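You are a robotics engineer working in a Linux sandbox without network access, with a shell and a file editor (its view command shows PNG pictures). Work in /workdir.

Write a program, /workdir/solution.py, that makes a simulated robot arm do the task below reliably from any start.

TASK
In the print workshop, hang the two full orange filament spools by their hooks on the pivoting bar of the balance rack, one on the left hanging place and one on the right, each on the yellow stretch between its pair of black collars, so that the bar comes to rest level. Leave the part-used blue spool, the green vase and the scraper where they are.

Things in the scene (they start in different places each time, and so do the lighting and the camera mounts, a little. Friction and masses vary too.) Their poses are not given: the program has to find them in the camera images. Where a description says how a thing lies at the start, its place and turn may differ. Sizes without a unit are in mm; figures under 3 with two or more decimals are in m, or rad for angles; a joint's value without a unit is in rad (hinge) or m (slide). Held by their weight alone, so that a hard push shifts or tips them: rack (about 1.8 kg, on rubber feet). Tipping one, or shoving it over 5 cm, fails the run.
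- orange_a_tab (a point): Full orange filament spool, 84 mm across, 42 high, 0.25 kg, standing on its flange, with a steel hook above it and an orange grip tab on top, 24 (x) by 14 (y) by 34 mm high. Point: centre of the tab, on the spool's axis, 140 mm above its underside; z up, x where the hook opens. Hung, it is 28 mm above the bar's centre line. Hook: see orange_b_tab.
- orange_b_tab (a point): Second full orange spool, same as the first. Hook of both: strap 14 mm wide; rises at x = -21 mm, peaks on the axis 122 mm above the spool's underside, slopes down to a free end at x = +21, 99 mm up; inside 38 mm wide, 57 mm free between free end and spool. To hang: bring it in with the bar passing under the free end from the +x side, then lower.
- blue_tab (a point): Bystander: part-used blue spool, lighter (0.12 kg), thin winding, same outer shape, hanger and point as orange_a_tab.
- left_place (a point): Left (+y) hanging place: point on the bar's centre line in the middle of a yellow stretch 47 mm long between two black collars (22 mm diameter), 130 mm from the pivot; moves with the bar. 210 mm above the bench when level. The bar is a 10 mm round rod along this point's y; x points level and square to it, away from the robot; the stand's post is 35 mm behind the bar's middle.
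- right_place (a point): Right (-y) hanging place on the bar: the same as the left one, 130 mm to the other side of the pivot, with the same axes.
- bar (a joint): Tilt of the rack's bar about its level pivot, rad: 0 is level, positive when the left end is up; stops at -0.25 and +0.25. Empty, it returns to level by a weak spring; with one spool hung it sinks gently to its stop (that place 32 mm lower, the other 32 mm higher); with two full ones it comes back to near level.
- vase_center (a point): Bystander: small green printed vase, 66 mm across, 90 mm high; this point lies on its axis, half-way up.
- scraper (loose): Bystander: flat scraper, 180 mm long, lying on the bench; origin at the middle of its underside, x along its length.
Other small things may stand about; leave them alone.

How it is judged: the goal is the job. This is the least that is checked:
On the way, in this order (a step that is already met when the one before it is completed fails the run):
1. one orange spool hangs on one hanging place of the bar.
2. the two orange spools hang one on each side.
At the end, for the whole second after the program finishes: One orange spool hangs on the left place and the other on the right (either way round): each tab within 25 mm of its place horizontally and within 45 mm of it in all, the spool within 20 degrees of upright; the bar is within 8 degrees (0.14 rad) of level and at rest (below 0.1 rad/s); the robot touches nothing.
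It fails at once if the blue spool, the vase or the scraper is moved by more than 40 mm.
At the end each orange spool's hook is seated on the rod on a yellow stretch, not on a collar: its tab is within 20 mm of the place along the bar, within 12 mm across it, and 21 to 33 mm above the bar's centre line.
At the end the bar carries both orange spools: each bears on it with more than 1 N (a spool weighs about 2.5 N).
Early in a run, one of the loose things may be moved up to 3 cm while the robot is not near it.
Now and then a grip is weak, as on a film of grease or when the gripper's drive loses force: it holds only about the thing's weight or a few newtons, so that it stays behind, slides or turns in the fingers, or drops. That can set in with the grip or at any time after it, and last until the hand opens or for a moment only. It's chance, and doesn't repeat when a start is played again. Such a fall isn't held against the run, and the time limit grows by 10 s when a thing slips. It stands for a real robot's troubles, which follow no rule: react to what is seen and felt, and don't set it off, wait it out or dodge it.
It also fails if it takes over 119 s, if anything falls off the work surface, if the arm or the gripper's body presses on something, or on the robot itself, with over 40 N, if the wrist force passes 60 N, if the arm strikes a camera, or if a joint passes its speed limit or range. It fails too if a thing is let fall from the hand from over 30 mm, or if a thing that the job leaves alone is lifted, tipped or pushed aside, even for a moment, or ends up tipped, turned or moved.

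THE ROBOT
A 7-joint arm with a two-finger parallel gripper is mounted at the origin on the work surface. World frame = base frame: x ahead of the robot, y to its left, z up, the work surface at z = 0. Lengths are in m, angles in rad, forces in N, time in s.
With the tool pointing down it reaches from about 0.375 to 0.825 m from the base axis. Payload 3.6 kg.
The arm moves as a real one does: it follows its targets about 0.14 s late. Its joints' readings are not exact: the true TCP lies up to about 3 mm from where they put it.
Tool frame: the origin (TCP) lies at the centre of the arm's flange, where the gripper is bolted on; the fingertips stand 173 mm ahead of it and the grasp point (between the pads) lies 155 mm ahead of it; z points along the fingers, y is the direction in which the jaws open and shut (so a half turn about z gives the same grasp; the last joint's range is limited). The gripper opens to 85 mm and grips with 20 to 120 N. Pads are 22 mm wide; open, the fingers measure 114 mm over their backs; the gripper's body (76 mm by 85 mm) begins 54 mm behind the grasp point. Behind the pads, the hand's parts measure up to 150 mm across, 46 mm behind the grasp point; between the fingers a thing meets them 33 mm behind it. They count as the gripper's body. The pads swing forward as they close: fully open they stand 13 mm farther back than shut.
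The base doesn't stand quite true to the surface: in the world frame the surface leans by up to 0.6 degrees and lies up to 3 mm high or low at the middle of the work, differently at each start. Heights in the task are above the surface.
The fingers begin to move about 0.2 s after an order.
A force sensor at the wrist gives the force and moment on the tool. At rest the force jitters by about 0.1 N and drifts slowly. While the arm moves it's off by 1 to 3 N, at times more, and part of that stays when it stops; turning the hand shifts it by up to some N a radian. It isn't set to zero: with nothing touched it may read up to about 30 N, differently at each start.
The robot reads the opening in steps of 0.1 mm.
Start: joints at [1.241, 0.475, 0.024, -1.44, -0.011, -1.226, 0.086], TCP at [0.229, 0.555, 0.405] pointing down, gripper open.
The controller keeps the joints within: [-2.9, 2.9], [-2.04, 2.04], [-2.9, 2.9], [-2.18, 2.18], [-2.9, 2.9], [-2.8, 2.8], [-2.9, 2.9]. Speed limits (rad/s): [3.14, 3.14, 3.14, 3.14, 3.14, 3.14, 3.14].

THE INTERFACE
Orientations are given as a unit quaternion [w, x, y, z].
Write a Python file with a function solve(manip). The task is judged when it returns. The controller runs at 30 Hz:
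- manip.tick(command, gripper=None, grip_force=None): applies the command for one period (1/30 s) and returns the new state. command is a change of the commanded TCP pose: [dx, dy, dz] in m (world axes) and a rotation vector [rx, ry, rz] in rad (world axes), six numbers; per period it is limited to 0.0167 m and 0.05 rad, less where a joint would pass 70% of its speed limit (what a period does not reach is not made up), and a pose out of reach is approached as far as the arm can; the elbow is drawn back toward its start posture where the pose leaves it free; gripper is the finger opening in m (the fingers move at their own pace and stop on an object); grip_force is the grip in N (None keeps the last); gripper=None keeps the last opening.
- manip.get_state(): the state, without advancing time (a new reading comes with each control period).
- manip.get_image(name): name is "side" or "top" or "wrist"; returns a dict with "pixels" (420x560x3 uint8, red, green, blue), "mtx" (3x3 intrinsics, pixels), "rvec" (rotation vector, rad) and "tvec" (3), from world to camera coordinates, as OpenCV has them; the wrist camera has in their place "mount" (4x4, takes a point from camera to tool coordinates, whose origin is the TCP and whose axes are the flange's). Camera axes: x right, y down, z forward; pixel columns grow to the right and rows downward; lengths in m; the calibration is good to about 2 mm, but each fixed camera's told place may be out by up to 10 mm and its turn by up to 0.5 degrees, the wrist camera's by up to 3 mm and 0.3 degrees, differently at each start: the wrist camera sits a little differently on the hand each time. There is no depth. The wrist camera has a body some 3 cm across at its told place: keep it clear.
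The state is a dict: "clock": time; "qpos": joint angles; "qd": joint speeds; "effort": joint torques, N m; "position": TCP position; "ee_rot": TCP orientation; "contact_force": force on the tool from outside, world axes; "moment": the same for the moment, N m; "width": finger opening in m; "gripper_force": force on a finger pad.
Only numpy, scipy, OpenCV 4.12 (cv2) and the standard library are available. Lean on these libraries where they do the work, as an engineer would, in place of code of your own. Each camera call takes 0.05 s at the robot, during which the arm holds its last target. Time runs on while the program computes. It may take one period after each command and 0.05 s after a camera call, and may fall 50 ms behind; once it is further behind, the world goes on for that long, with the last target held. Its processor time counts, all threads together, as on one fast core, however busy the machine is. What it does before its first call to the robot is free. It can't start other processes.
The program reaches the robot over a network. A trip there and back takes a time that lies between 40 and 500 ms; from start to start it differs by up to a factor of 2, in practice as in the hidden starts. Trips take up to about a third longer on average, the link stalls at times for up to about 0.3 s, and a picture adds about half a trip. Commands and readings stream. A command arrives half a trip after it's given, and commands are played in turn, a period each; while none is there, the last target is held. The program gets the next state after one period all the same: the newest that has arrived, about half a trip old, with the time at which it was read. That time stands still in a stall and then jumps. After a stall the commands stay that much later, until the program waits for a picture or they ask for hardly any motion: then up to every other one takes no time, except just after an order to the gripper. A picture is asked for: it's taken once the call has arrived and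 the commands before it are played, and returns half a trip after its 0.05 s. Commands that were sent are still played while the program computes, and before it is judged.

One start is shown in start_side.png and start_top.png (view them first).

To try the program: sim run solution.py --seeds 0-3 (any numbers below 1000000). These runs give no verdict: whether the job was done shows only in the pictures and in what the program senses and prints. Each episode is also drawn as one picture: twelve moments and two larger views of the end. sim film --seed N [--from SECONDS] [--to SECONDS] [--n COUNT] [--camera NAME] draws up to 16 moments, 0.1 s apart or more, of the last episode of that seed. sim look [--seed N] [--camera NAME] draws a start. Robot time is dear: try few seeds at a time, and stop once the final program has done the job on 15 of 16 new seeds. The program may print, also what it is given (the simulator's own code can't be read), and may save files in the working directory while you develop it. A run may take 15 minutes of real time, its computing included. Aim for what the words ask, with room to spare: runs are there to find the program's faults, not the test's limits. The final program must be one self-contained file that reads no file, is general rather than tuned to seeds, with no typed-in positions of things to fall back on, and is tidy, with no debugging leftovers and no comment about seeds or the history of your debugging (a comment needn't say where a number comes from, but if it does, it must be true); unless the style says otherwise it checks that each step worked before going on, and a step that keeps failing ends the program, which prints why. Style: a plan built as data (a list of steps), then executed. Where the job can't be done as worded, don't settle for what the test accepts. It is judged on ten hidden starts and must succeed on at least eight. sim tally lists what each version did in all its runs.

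View /workdir/start_side.png

View /workdir/start_top.png

```bash
cd /workdir; ls -la; sim --help; sim run --help; sim look --help; sim film --help; nproc; python3 -V
```

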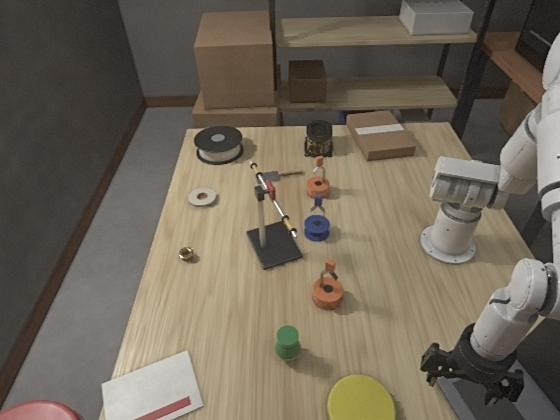

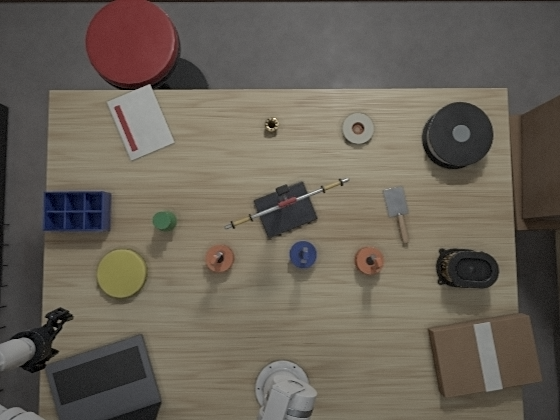

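```text
total 608
drwxr-xr-x  3 agent agent   4096 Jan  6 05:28 .
drwxr-xr-x 23 root  root    4096 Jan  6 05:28 ..
drwxr-xr-x  2 agent agent   4096 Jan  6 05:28 pics
-rw-r--r--  1 agent agent 309421 Jan  1  1970 start_side.png
-rw-r--r--  1 agent agent 296071 Jan  1  1970 start_top.png
usage: sim [-h] {run,look,film,tally} ...

positional arguments:
  {run,look,film,tally}

options:
  -h, --help            show this help message and exit
usage: sim run [-h] [--seeds SEEDS] [--film] program

positional arguments:
  program

options:
  -h, --help     show this help message and exit
  --seeds SEEDS
  --film
usage: sim look [-h] [--seed SEED] [--camera CAMERA]

options:
  -h, --help       show this help message and exit
  --seed SEED
  --camera CAMERA
usage: sim film [-h] [--seed SEED] [--from START] [--to STOP] [--n N]
                [--camera CAMERA]

options:
  -h, --help       show this help message and exit
  --seed SEED
  --from START
  --to STOP
  --n N
  --camera CAMERA
4
Python 3.13.15
```

```bash
cd /workdir; for s in 1 2 3 4 5 6; do sim look --seed $s --camera top; done; sim look --seed 1 --camera wrist; sim look --seed 1; ls pics; sim tally; python3 -c "import cv2, scipy, numpy; print(cv2.__version__, scipy.__version__, numpy.__version__)"; python3 -c "import matplotlib"
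```

```text
picture: /workdir/pics/look_1.png
picture: /workdir/pics/look_2.png
picture: /workdir/pics/look_3.png
picture: /workdir/pics/look_4.png
picture: /workdir/pics/look_5.png
picture: /workdir/pics/look_6.png
picture: /workdir/pics/look_7.png
picture: /workdir/pics/look_8.png
look_1.png
look_2.png
look_3.png
look_4.png
look_5.png
look_6.png
look_7.png
look_8.png
no runs yet
4.12.0 1.16.1 2.3.5
Traceback (most recent call last):
  File "<string>", line 1, in <module>
    import matplotlib
ModuleNotFoundError: No module named 'matplotlib'
```

```bash
cd /workdir; python3 -c "
import cv2,numpy as np
im=[cv2.imread(f'pics/look_{i}.png') for i in range(1,9)]
print([i.shape for i in im])
cv2.imwrite('m.png',np.vstack([np.hstack(im[0:3]),np.hstack(im[3:6])]))
"
```

View /workdir/m.png

View /workdir/pics/look_7.png

View /workdir/pics/look_8.png

```text
[(420, 560, 3), (420, 560, 3), (420, 560, 3), (420, 560, 3), (420, 560, 3), (420, 560, 3), (420, 560, 3), (420, 560, 3)]
```

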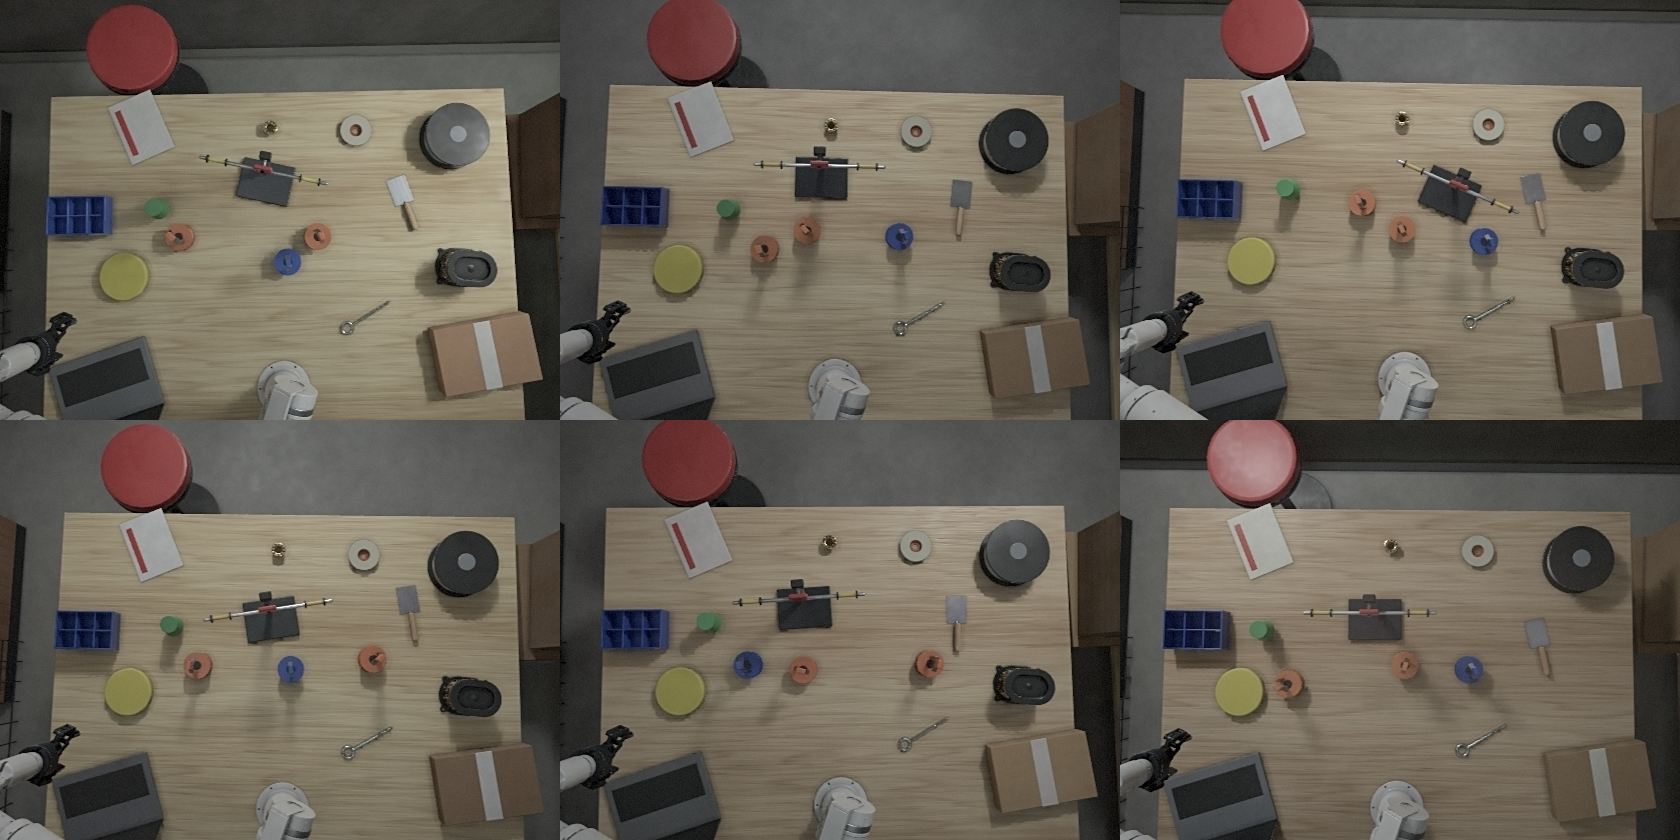

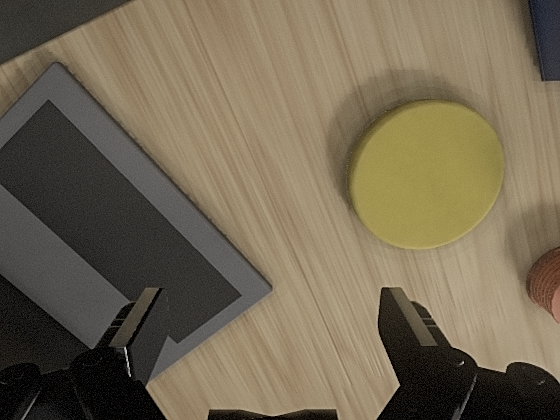

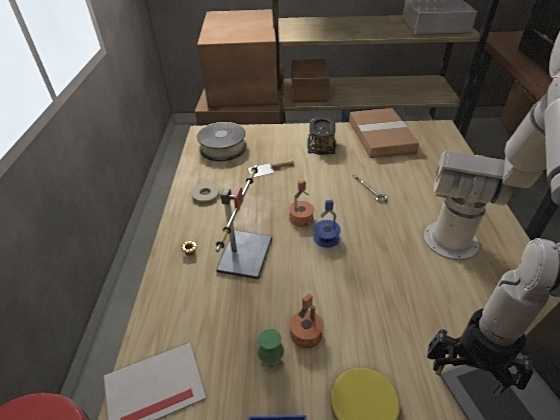

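```bash
mkdir -p /workdir/dev/d && cd /workdir && cat > dev/probe.py <<'E'
import numpy as np, pickle, cv2
from scipy.spatial.transform import Rotation as R
def solve(m):
    np.set_printoptions(precision=4,suppress=True)
    log=[];ims=[]
    s=m.get_state(); print(s)
    def snap(n):
        i=m.get_image(n); ims.append((n,i,m.get_state())); return i
    for n in ('top','side','wrist'):
        i=snap(n); print(n,{k:v for k,v in i.items() if k!='pixels'}, m.get_state()['clock'])
    q=s['ee_rot']; cur=[np.array(s['position']),R.from_quat([*q[1:],q[0]])]
    print(cur[1].as_matrix())
    def go(p,r,T):
        n=int(T*30); dp=np.array(p)-cur[0]; dr=(r*cur[1].inv()).as_rotvec()
        u=np.linspace(0,1,n+1); u=np.diff(u**3*(10-15*u+6*u*u))
        for k in u: log.append(m.tick(np.r_[dp*k,dr*k]))
        for k in range(20): log.append(m.tick(np.zeros(6)))
        cur[0]=np.array(p);cur[1]=r
        st=m.get_state(); print(st['clock'],p,st['position'],st['qpos'],st['contact_force'])
    def down(y): return R.from_euler('z',y)*R.from_euler('x',np.pi)
    y0=np.arctan2(*cur[1].as_matrix()[[1,0],0]); print('yaw',y0)
    r0=cur[1]
    go([.42,.35,.5],r0,2.5);snap('wrist')
    r1=R.from_euler('z',-1.15)*r0
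    go([.45,.15,.5],r1,2.5);snap('wrist')
    go([.45,-.1,.5],r1,2.0);snap('wrist')
    go([.42,-.22,.42],r1,2.0);snap('wrist');snap('top');snap('side')
    pickle.dump((log,ims),open('dev/d/probe.pkl','wb'))
E
sim run dev/probe.py --seeds 0
```

```text
seed 0: ran (16.63 s)
  peaks (forces smoothed over 0.04 s; joint_speed as a share of its limit): {'wrist_N': 1.04, 'joint_speed': 0.18}
  printed:
    {'clock': 0.0, 'qpos': array([ 1.2395,  0.4755,  0.0264, -1.4438, -0.0114, -1.2243,  0.0843]), 'qd': array([-0.0011, -0.0009, -0.0007,  0.    ,  0.0001,  0.0013,  0.0001]), 'effort': array([ -0.2692, -48.4809,  -2.4706,  13.6772,  -1.695 ,   0.006 ,
             0.0216]), 'position': array([0.2278, 0.5545, 0.4032]), 'ee_rot': array([ 0.0001,  0.8301,  0.5576, -0.0012]), 'contact_force': array([  6.0871,  11.7998, -19.7712]), 'moment': array([ 0.2823, -0.359 , -0.1285]), 'gripper_force': 0.0, 'width': 0.085455}
    top {'mtx': array([[407.4854,   0.    , 281.0777],
           [  0.    , 407.4854, 213.5866],
           [  0.    ,   0.    ,   1.    ]]), 'rvec': array([ 2.1758, -2.1983,  0.0667]), 'tvec': array([-0.0037,  0.5452,  1.2608])} 0.2917
    side {'mtx': array([[396.0742,   0.    , 281.9699],
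           [  0.    , 396.0742, 208.6301],
           [  0.    ,   0.    ,   1.    ]]), 'rvec': array([-0.0427,  2.861 , -1.2763]), 'tvec': array([0.5313, 0.1304, 1.2337])} 0.6833
    wrist {'mtx': array([[368.6456,   0.    , 275.1301],
           [  0.    , 368.6456, 211.3213],
           [  0.    ,   0.    ,   1.    ]]), 'mount': array([[-0.    , -0.9457, -0.3251,  0.084 ],
           [ 1.    ,  0.0003, -0.0009, -0.0013],
           [ 0.0009, -0.3251,  0.9457,  0.0309],
           [ 0.    ,  0.    ,  0.    ,  1.    ]])} 1.0667
    [[ 0.3781  0.9258 -0.0019]
     [ 0.9258 -0.3781 -0.0014]
     [-0.002  -0.0012 -1.    ]]
    yaw 1.1830974913803494
    4.25 [0.42, 0.35, 0.5] [0.4208 0.3505 0.5018] [ 0.8125  0.3318 -0.0484 -1.4064  0.0163 -1.4029 -0.4161] [  6.0572  11.9769 -19.7597]
    7.8167 [0.45, 0.15, 0.5] [0.4505 0.1509 0.5015] [ 0.5929  0.2157 -0.2129 -1.5721  0.0465 -1.3588  0.3444] [  9.7683   8.9278 -19.9543]
    10.8917 [0.45, -0.1, 0.5] [ 0.4523 -0.0988  0.5008] [ 0.0825  0.1962 -0.2382 -1.5991  0.047  -1.3534 -0.1935] [  9.6129   8.4668 -19.5364]
    14.0 [0.42, -0.22, 0.42] [ 0.4221 -0.2182  0.4201] [-0.233   0.2644 -0.1833 -1.725   0.0518 -1.1599 -0.4644] [  9.3897   8.8726 -19.471 ]
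seed 0 drawn, picture: /workdir/pics/film_1_0.png
1 run
```

```bash
cd /workdir; python3 -c "
import cv2,numpy as np,pickle
log,ims=pickle.load(open('dev/d/probe.pkl','rb'))
im=[i[1]['pixels'][...,::-1] for i in ims[3:]]
cv2.imwrite('m.png',np.vstack([np.hstack(im[0:3]),np.hstack(im[3:6])]))
"
```

View /workdir/m.png

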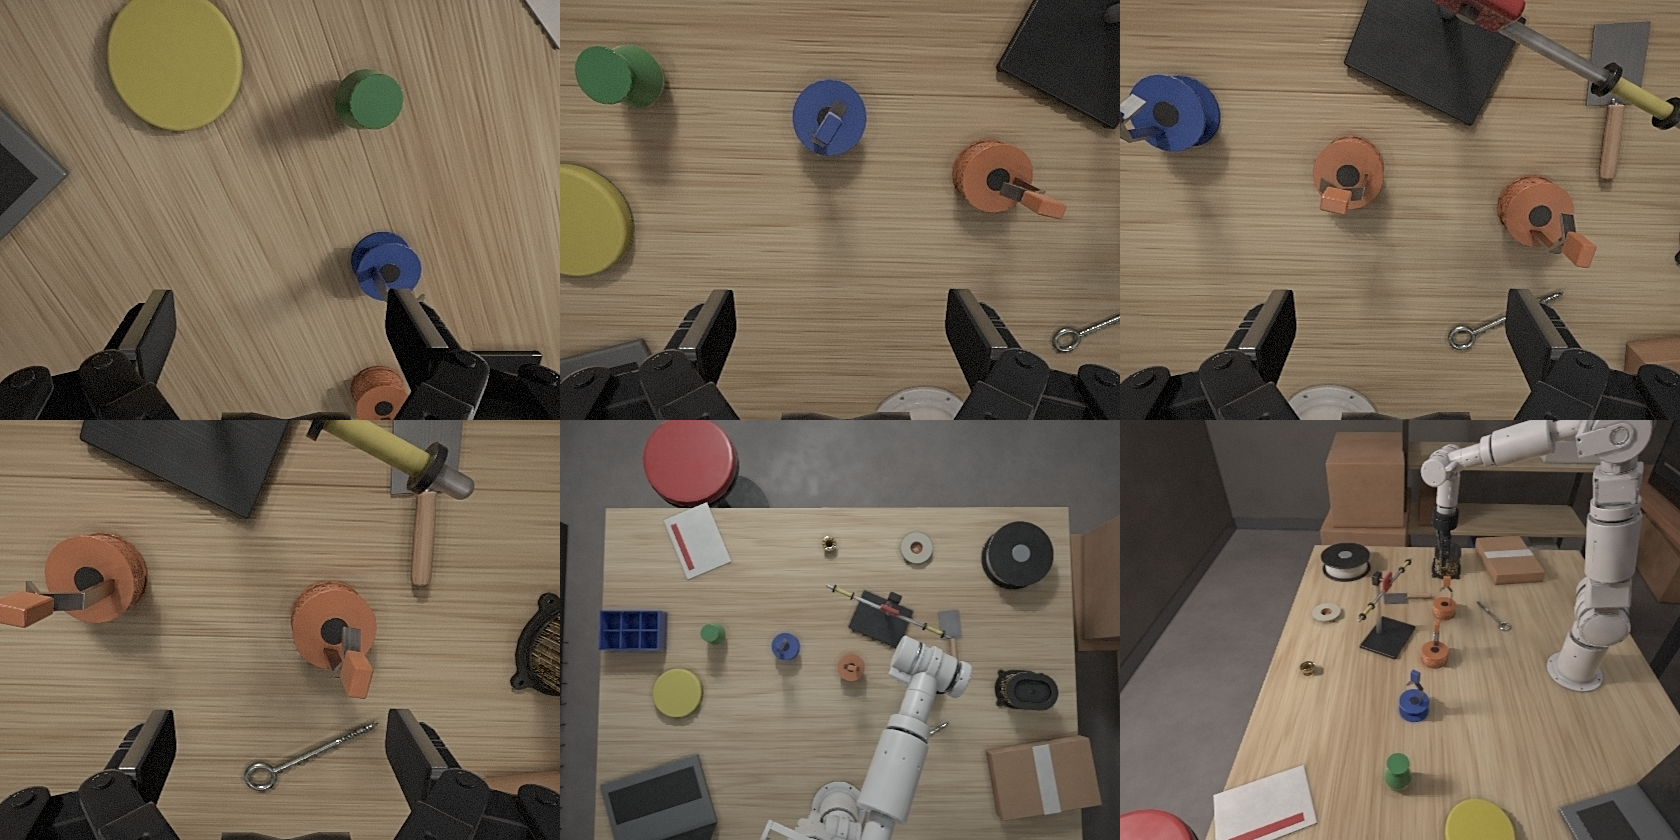

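```bash
cd /workdir; python3 -c "
import cv2,numpy as np,pickle
log,ims=pickle.load(open('dev/d/probe.pkl','rb'))
im=[i[1]['pixels'][...,::-1] for i in ims]
def c(i,x,y,w=140): return cv2.resize(im[i][y:y+w,x:x+w],(560,560),interpolation=cv2.INTER_CUBIC)
cv2.imwrite('m.png',np.vstack([np.hstack([c(4,380,110),c(6,10,100),c(6,270,150)]),np.hstack([c(0,250,130),c(1,230,130),c(5,160,110)])]))
"
```

View /workdir/m.png

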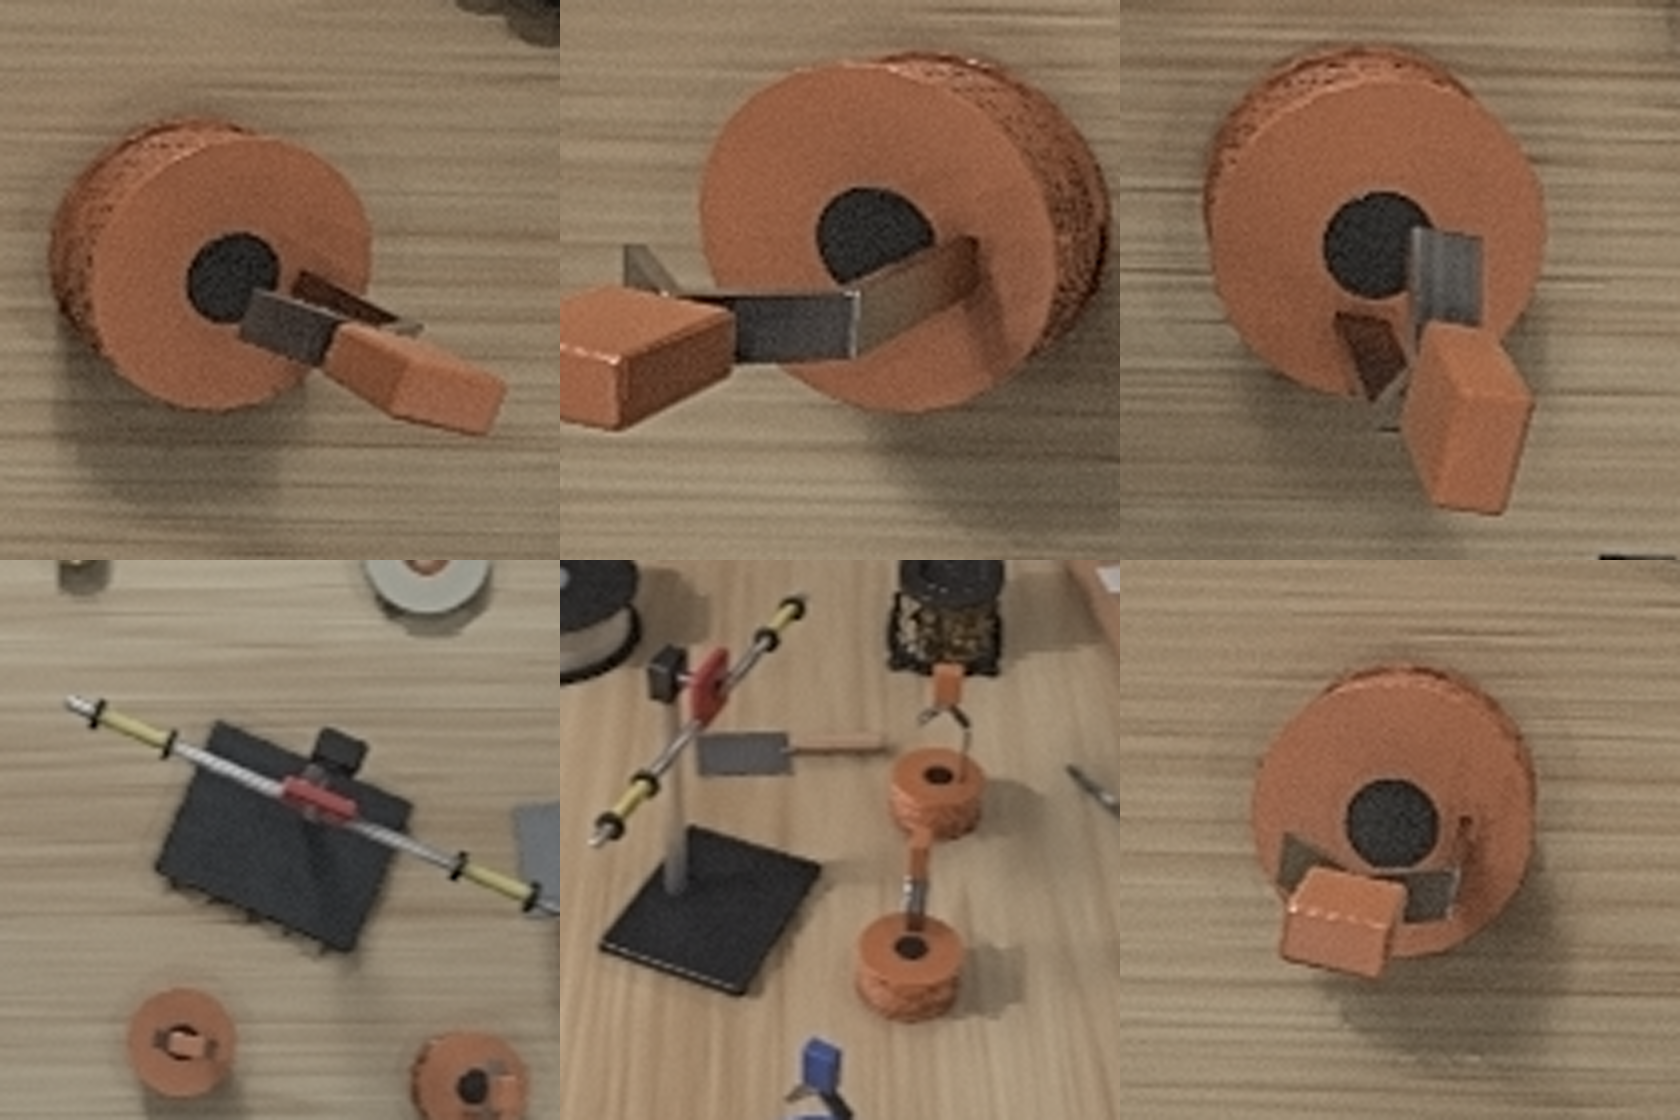

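```bash
cd /workdir; cat > dev/kin.py <<'E'
import numpy as np,pickle
from scipy.spatial.transform import Rotation as R
from scipy.optimize import least_squares
np.set_printoptions(precision=4,suppress=True,linewidth=150)
log,ims=pickle.load(open('dev/d/probe.pkl','rb'))
L=log[::8]
import itertools
best=[]
for sg in itertools.product([1,-1],repeat=7):
  for off in (0,np.pi):
    e=0
    for s in L[::6]:
        r=R.identity()
        for a,k,q in zip('zyzyzyz',sg,s['qpos']): r=r*R.from_euler(a,k*q)
        r=r*R.from_euler('z',off)
        q=s['ee_rot']; e+=(r.inv()*R.from_quat([*q[1:],q[0]])).magnitude()
    best.append((e,sg,off))
best.sort(); print(best[:3])
_,sg,off=best[0]
A=[];b=[]
for s in L:
    r=R.identity(); cols=[np.array([0,0,1.])]
    for i,(a,k,q) in enumerate(zip('zyzyzyz',sg,s['qpos'])):
        r=r*R.from_euler(a,k*q)
        if i in(1,3,5): cols.append(r.as_matrix()[:,2])
        if i in(2,4,5): cols.append(r.as_matrix()[:,0])
    A.append(np.array(cols).T);b.append(s['position'])
x,res,*_=np.linalg.lstsq(np.vstack(A),np.hstack(b),rcond=None);print(x,res)
for s in log[60:110:2]: print(round(s['clock'],3),s['position'],np.abs(s['qd']).max().round(4),s['contact_force'])
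E
python3 dev/kin.py
for s in $(seq 10 33); do sim look --seed $s --camera top; done >/dev/null; ls pics | wc -l
python3 -c "
import cv2,numpy as np
im=[cv2.imread(f'pics/look_{i}.png')[100:340,110:450] for i in range(9,33)]
cv2.imwrite('m.png',np.vstack([np.hstack(im[k:k+5]) for k in range(0,20,5)]+[np.hstack(im[19:24])]))
"
```

View /workdir/m.png

```text
[(0.0032686254899911508, (1, 1, 1, -1, 1, -1, 1), 3.141592653589793), (0.020639953018915157, (1, -1, 1, 1, 1, 1, 1), 3.141592653589793), (0.520366580166371, (1, 1, 1, -1, -1, -1, 1), 3.141592653589793)]
[ 2.7185  0.3963 -0.0161  0.4036 -0.0483  2.5727 -0.0121] [0.0935]
3.117 [0.3794 0.3924 0.4788] 0.3151 [  6.5553  11.8141 -20.215 ]
3.167 [0.3853 0.3861 0.4816] 0.2954 [  5.5489  11.7499 -20.5234]
3.242 [0.394  0.3771 0.4857] 0.2782 [  6.4007  11.5079 -19.5199]
3.317 [0.4017 0.3692 0.4896] 0.2236 [  7.1779   9.9577 -19.9579]
3.375 [0.4055 0.3655 0.4921] 0.1963 [  5.5451  11.5278 -20.0788]
3.45 [0.4098 0.3613 0.4949] 0.1622 [  5.8101  11.8487 -19.299 ]
3.508 [0.4128 0.3583 0.4966] 0.1345 [  6.5603  11.9474 -20.2897]
3.575 [0.4154 0.3556 0.4982] 0.1028 [  6.1342  11.6113 -19.952 ]
3.65 [0.4177 0.3531 0.4995] 0.072 [  5.8696  11.7617 -20.095 ]
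3.717 [0.4192 0.3515 0.5004] 0.0526 [  5.9322  11.8368 -19.9776]
3.783 [0.4201 0.3505 0.5009] 0.0376 [  6.1177  11.374  -19.798 ]
3.85 [0.4204 0.3503 0.5011] 0.0288 [  6.0298  11.7876 -19.8371]
3.917 [0.4205 0.3504 0.5012] 0.0295 [  5.9067  11.9874 -20.2438]
3.983 [0.4205 0.3504 0.5014] 0.0251 [  5.9275  11.8232 -19.7898]
4.05 [0.4206 0.3504 0.5015] 0.0253 [  5.9399  11.8605 -20.0168]
4.117 [0.4206 0.3505 0.5016] 0.0272 [  6.0372  11.7167 -19.8877]
4.175 [0.4207 0.3505 0.5017] 0.0225 [  5.8937  11.9661 -19.7995]
4.25 [0.4208 0.3505 0.5018] 0.0214 [  6.0572  11.9769 -19.7597]
4.725 [0.4211 0.3506 0.5024] 0.0024 [  6.1407  11.9621 -19.971 ]
4.783 [0.421  0.3505 0.5022] 0.0104 [  5.8542  11.7986 -20.1425]
4.85 [0.4209 0.3504 0.502 ] 0.0061 [  6.0289  11.5864 -20.0509]
4.917 [0.4208 0.3504 0.5018] 0.0053 [  6.1599  12.0469 -19.8074]
4.992 [0.4208 0.3504 0.5017] 0.008 [  6.1853  11.6743 -19.8455]
5.05 [0.4208 0.3504 0.5016] 0.0119 [  5.7891  11.8192 -19.8423]
5.125 [0.4206 0.3502 0.5015] 0.0271 [  5.4626  11.8303 -20.07  ]
33
```

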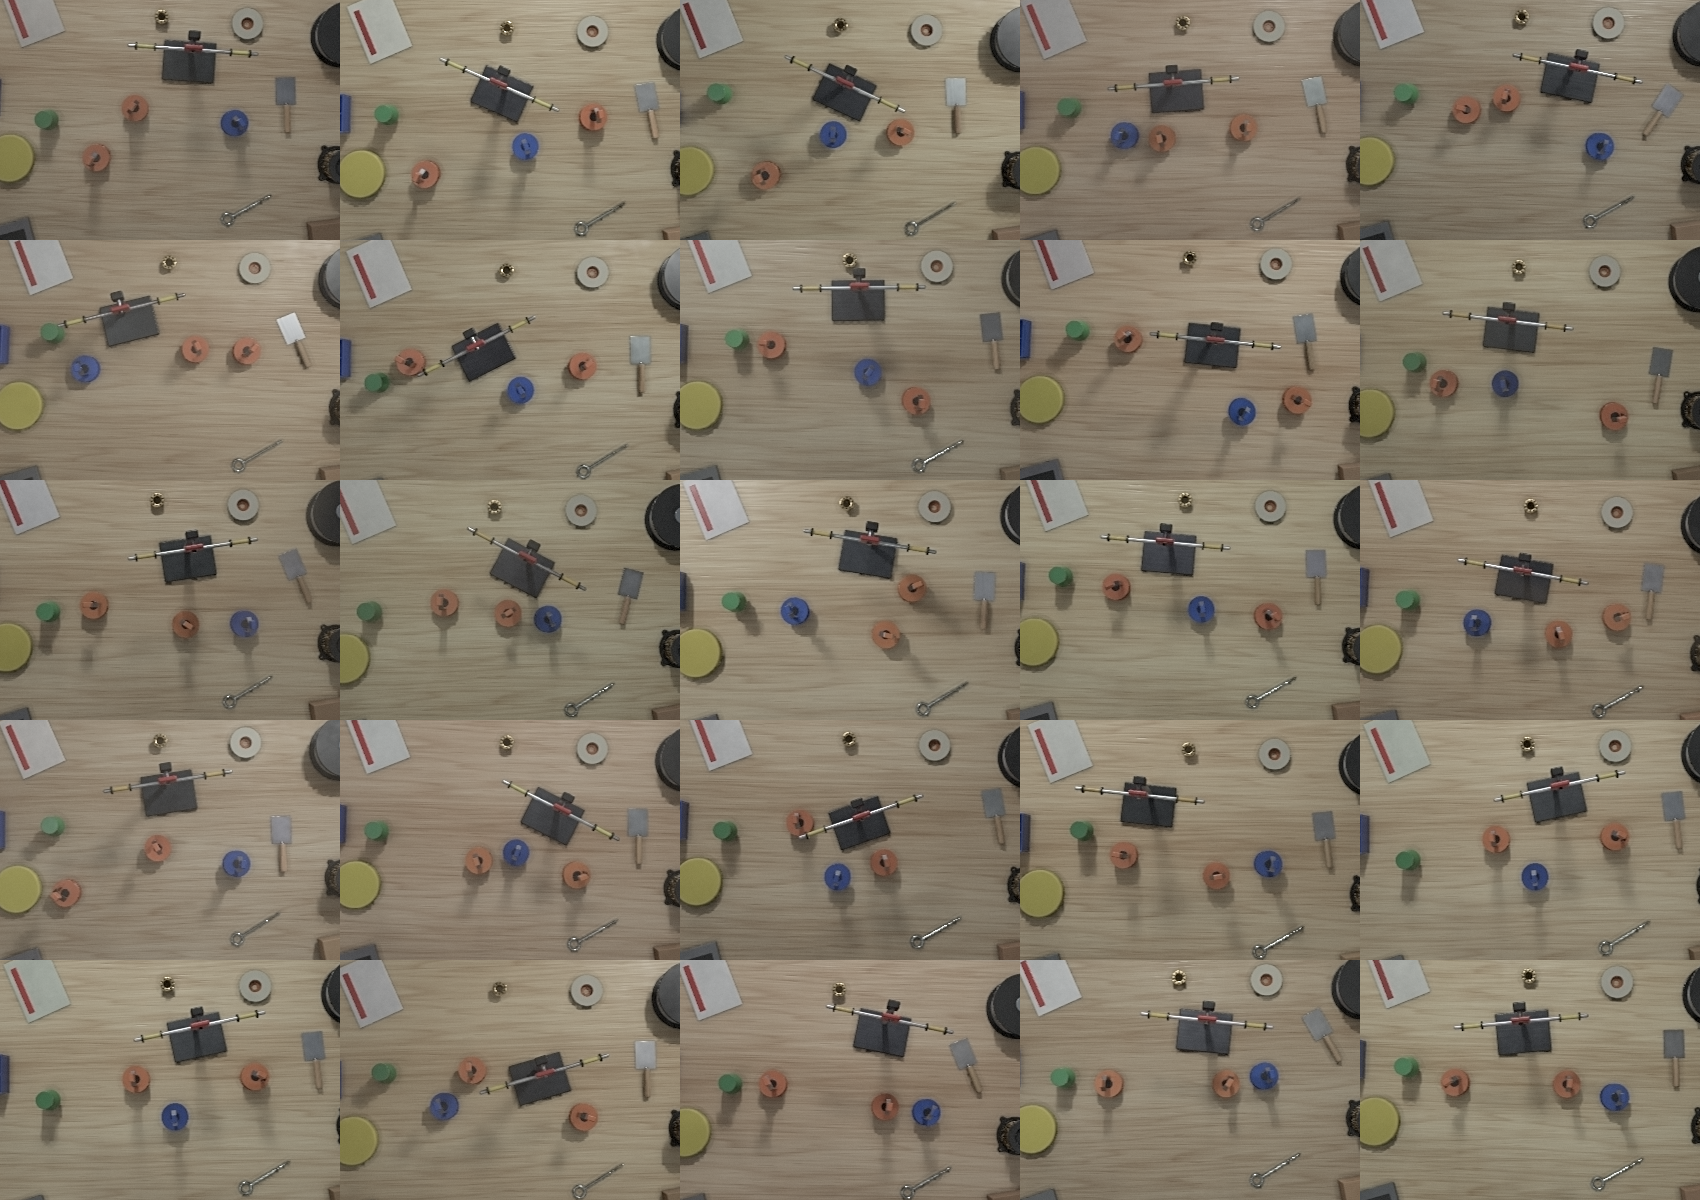

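```bash
cd /workdir; cat > dev/col.py <<'E'
import cv2,numpy as np,pickle
log,ims=pickle.load(open('dev/d/probe.pkl','rb'))
def maps(px):
    L=np.log(px.astype(np.float32)+12); a=L[...,0]-L[...,1]; b=L[...,1]-L[...,2]
    a-=np.median(a[100:330,120:440]); b-=np.median(b[100:330,120:440]); return a,b
rows=[]
for px in [ims[5][1]['pixels'],ims[6][1]['pixels'],cv2.imread('pics/look_14.png')[...,::-1],ims[1][1]['pixels']]:
    a,b=maps(px)
    f=lambda x:cv2.cvtColor(np.clip(x*255/.5,0,255).astype(np.uint8),cv2.COLOR_GRAY2BGR)
    rows.append(np.hstack([px[...,::-1],f(a),f(b-a)]))
cv2.imwrite('m.png',np.vstack(rows))
E
python3 dev/col.py
```

View /workdir/m.png

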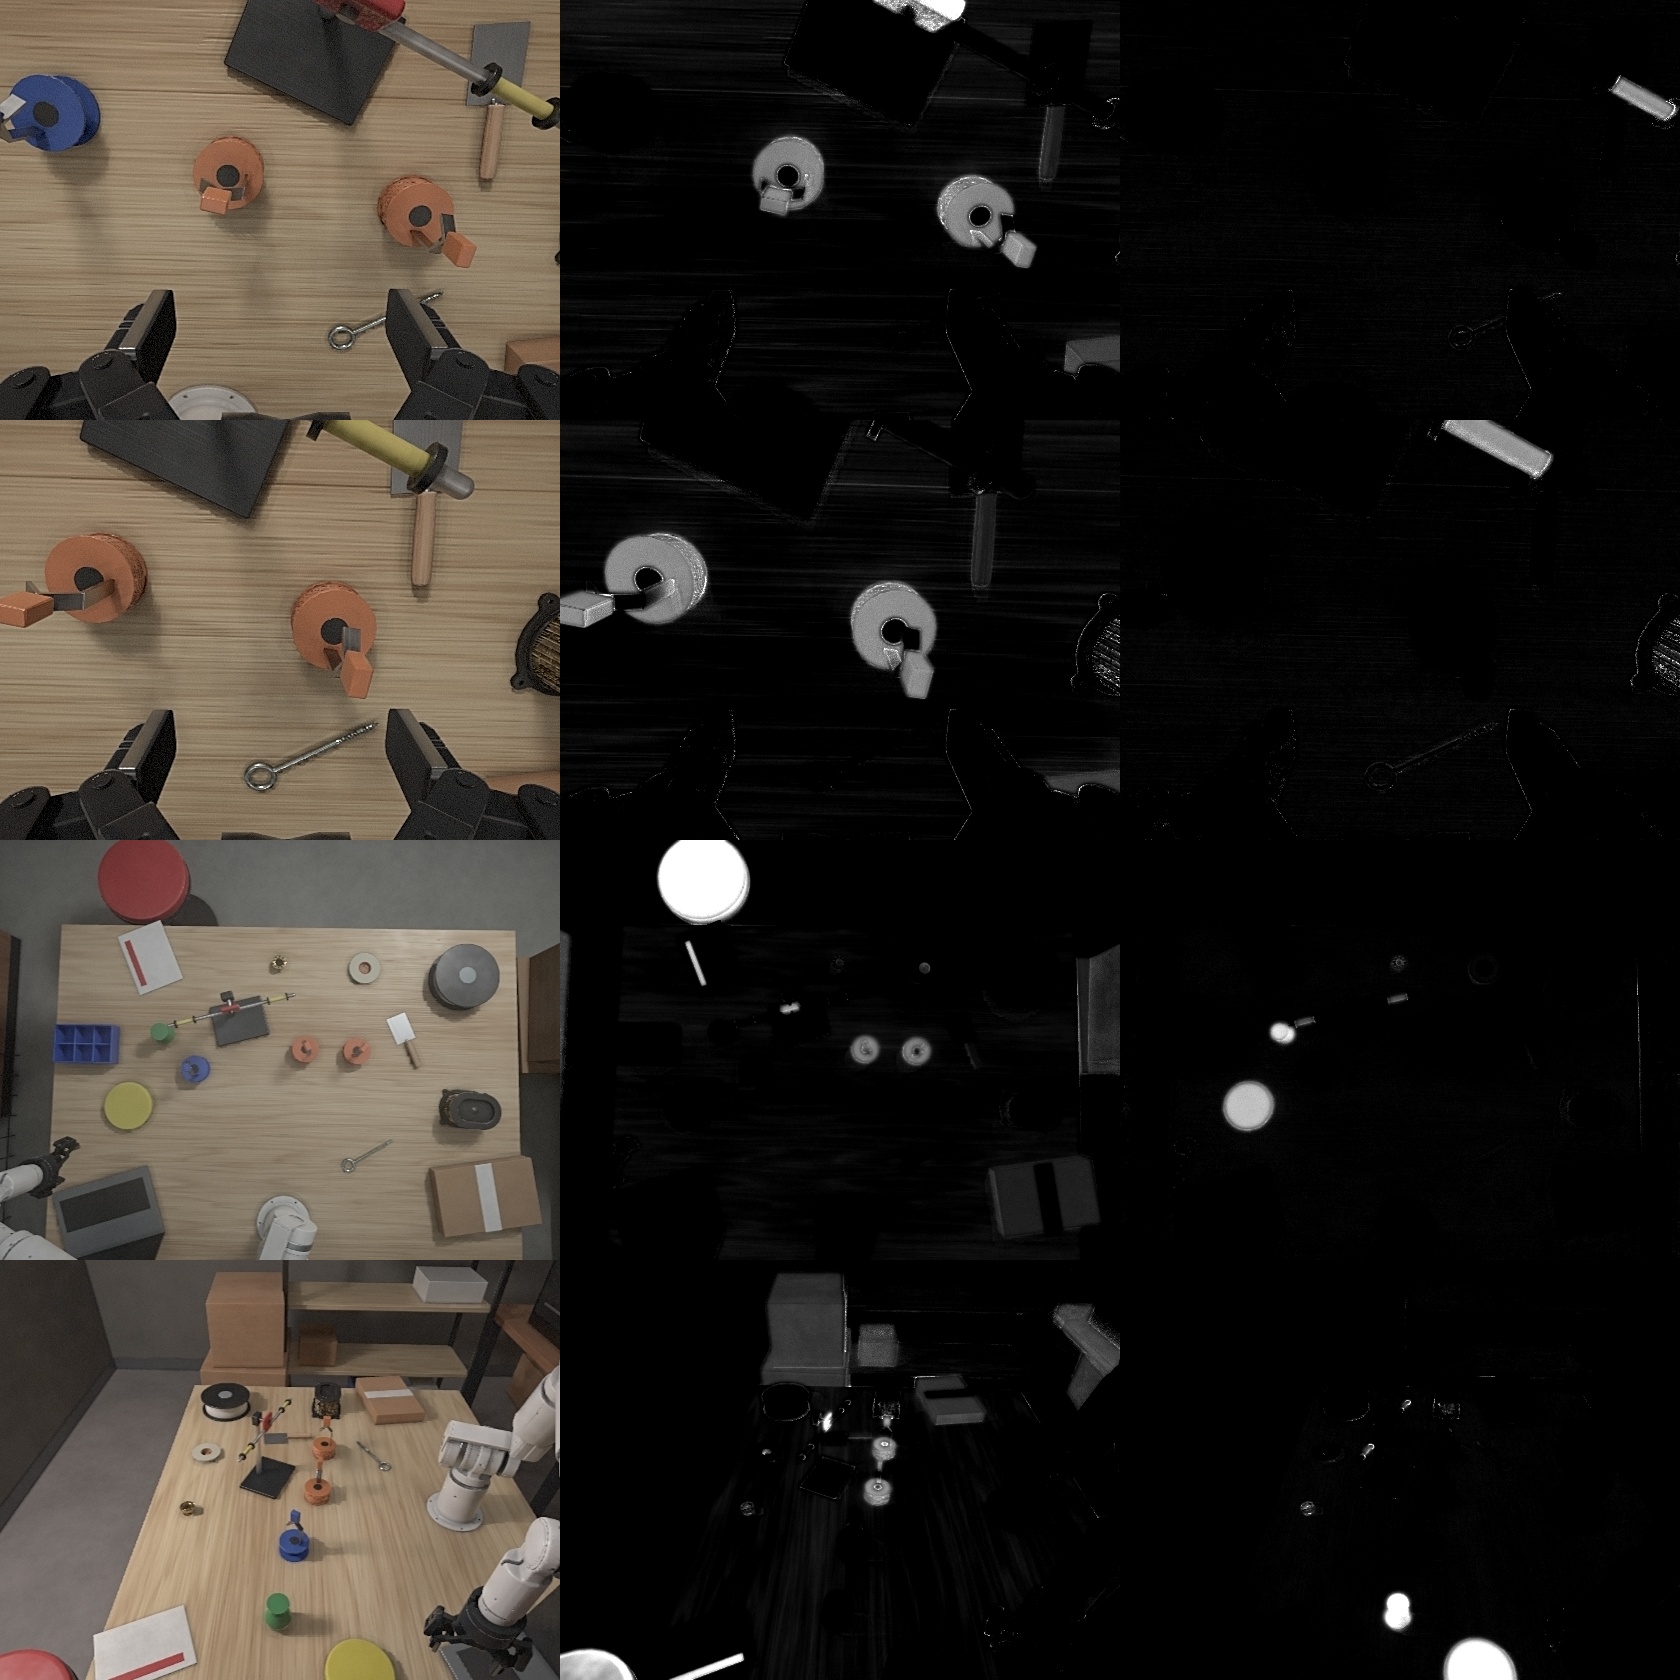

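```bash
cd /workdir; cat > dev/kin.py <<'E'
import numpy as np,pickle
from scipy.spatial.transform import Rotation as R
np.set_printoptions(precision=4,suppress=True,linewidth=150)
log,ims=pickle.load(open('dev/d/probe.pkl','rb'))
L=log[::4]
for sg in [(1,1,1,-1,1,-1,1),(1,1,1,-1,1,1,1)]:
  A=[];b=[];e=0
  for s in L:
    r=R.identity(); cols=[np.array([0,0,1.])]
    for i,(a,k,q) in enumerate(zip('zyzyzyz',sg,s['qpos'])):
        r=r*R.from_euler(a,k*q); M=r.as_matrix()
        if i==0: cols+= [M[:,1]]
        if i==2: cols+= [M[:,2],M[:,0],M[:,1]]
        if i==4: cols+= [M[:,2],M[:,1]]
        if i==3: cols+= [M[:,0]]
        if i==5: cols+= [M[:,0]]
    A.append(np.array(cols).T);b.append(s['position'])
  x,res,*_=np.linalg.lstsq(np.vstack(A),np.hstack(b),rcond=None);print(x,res)
E
python3 dev/kin.py
```

```text
[ 0.1056  0.0714  0.4878  0.0004 -0.06   -0.0002  0.3959 -0.0571  0.0001] [0.]
[ 0.1055  0.0714  0.4877  0.0004 -0.0603 -0.0002  0.3958 -0.0568  0.    ] [0.]
```

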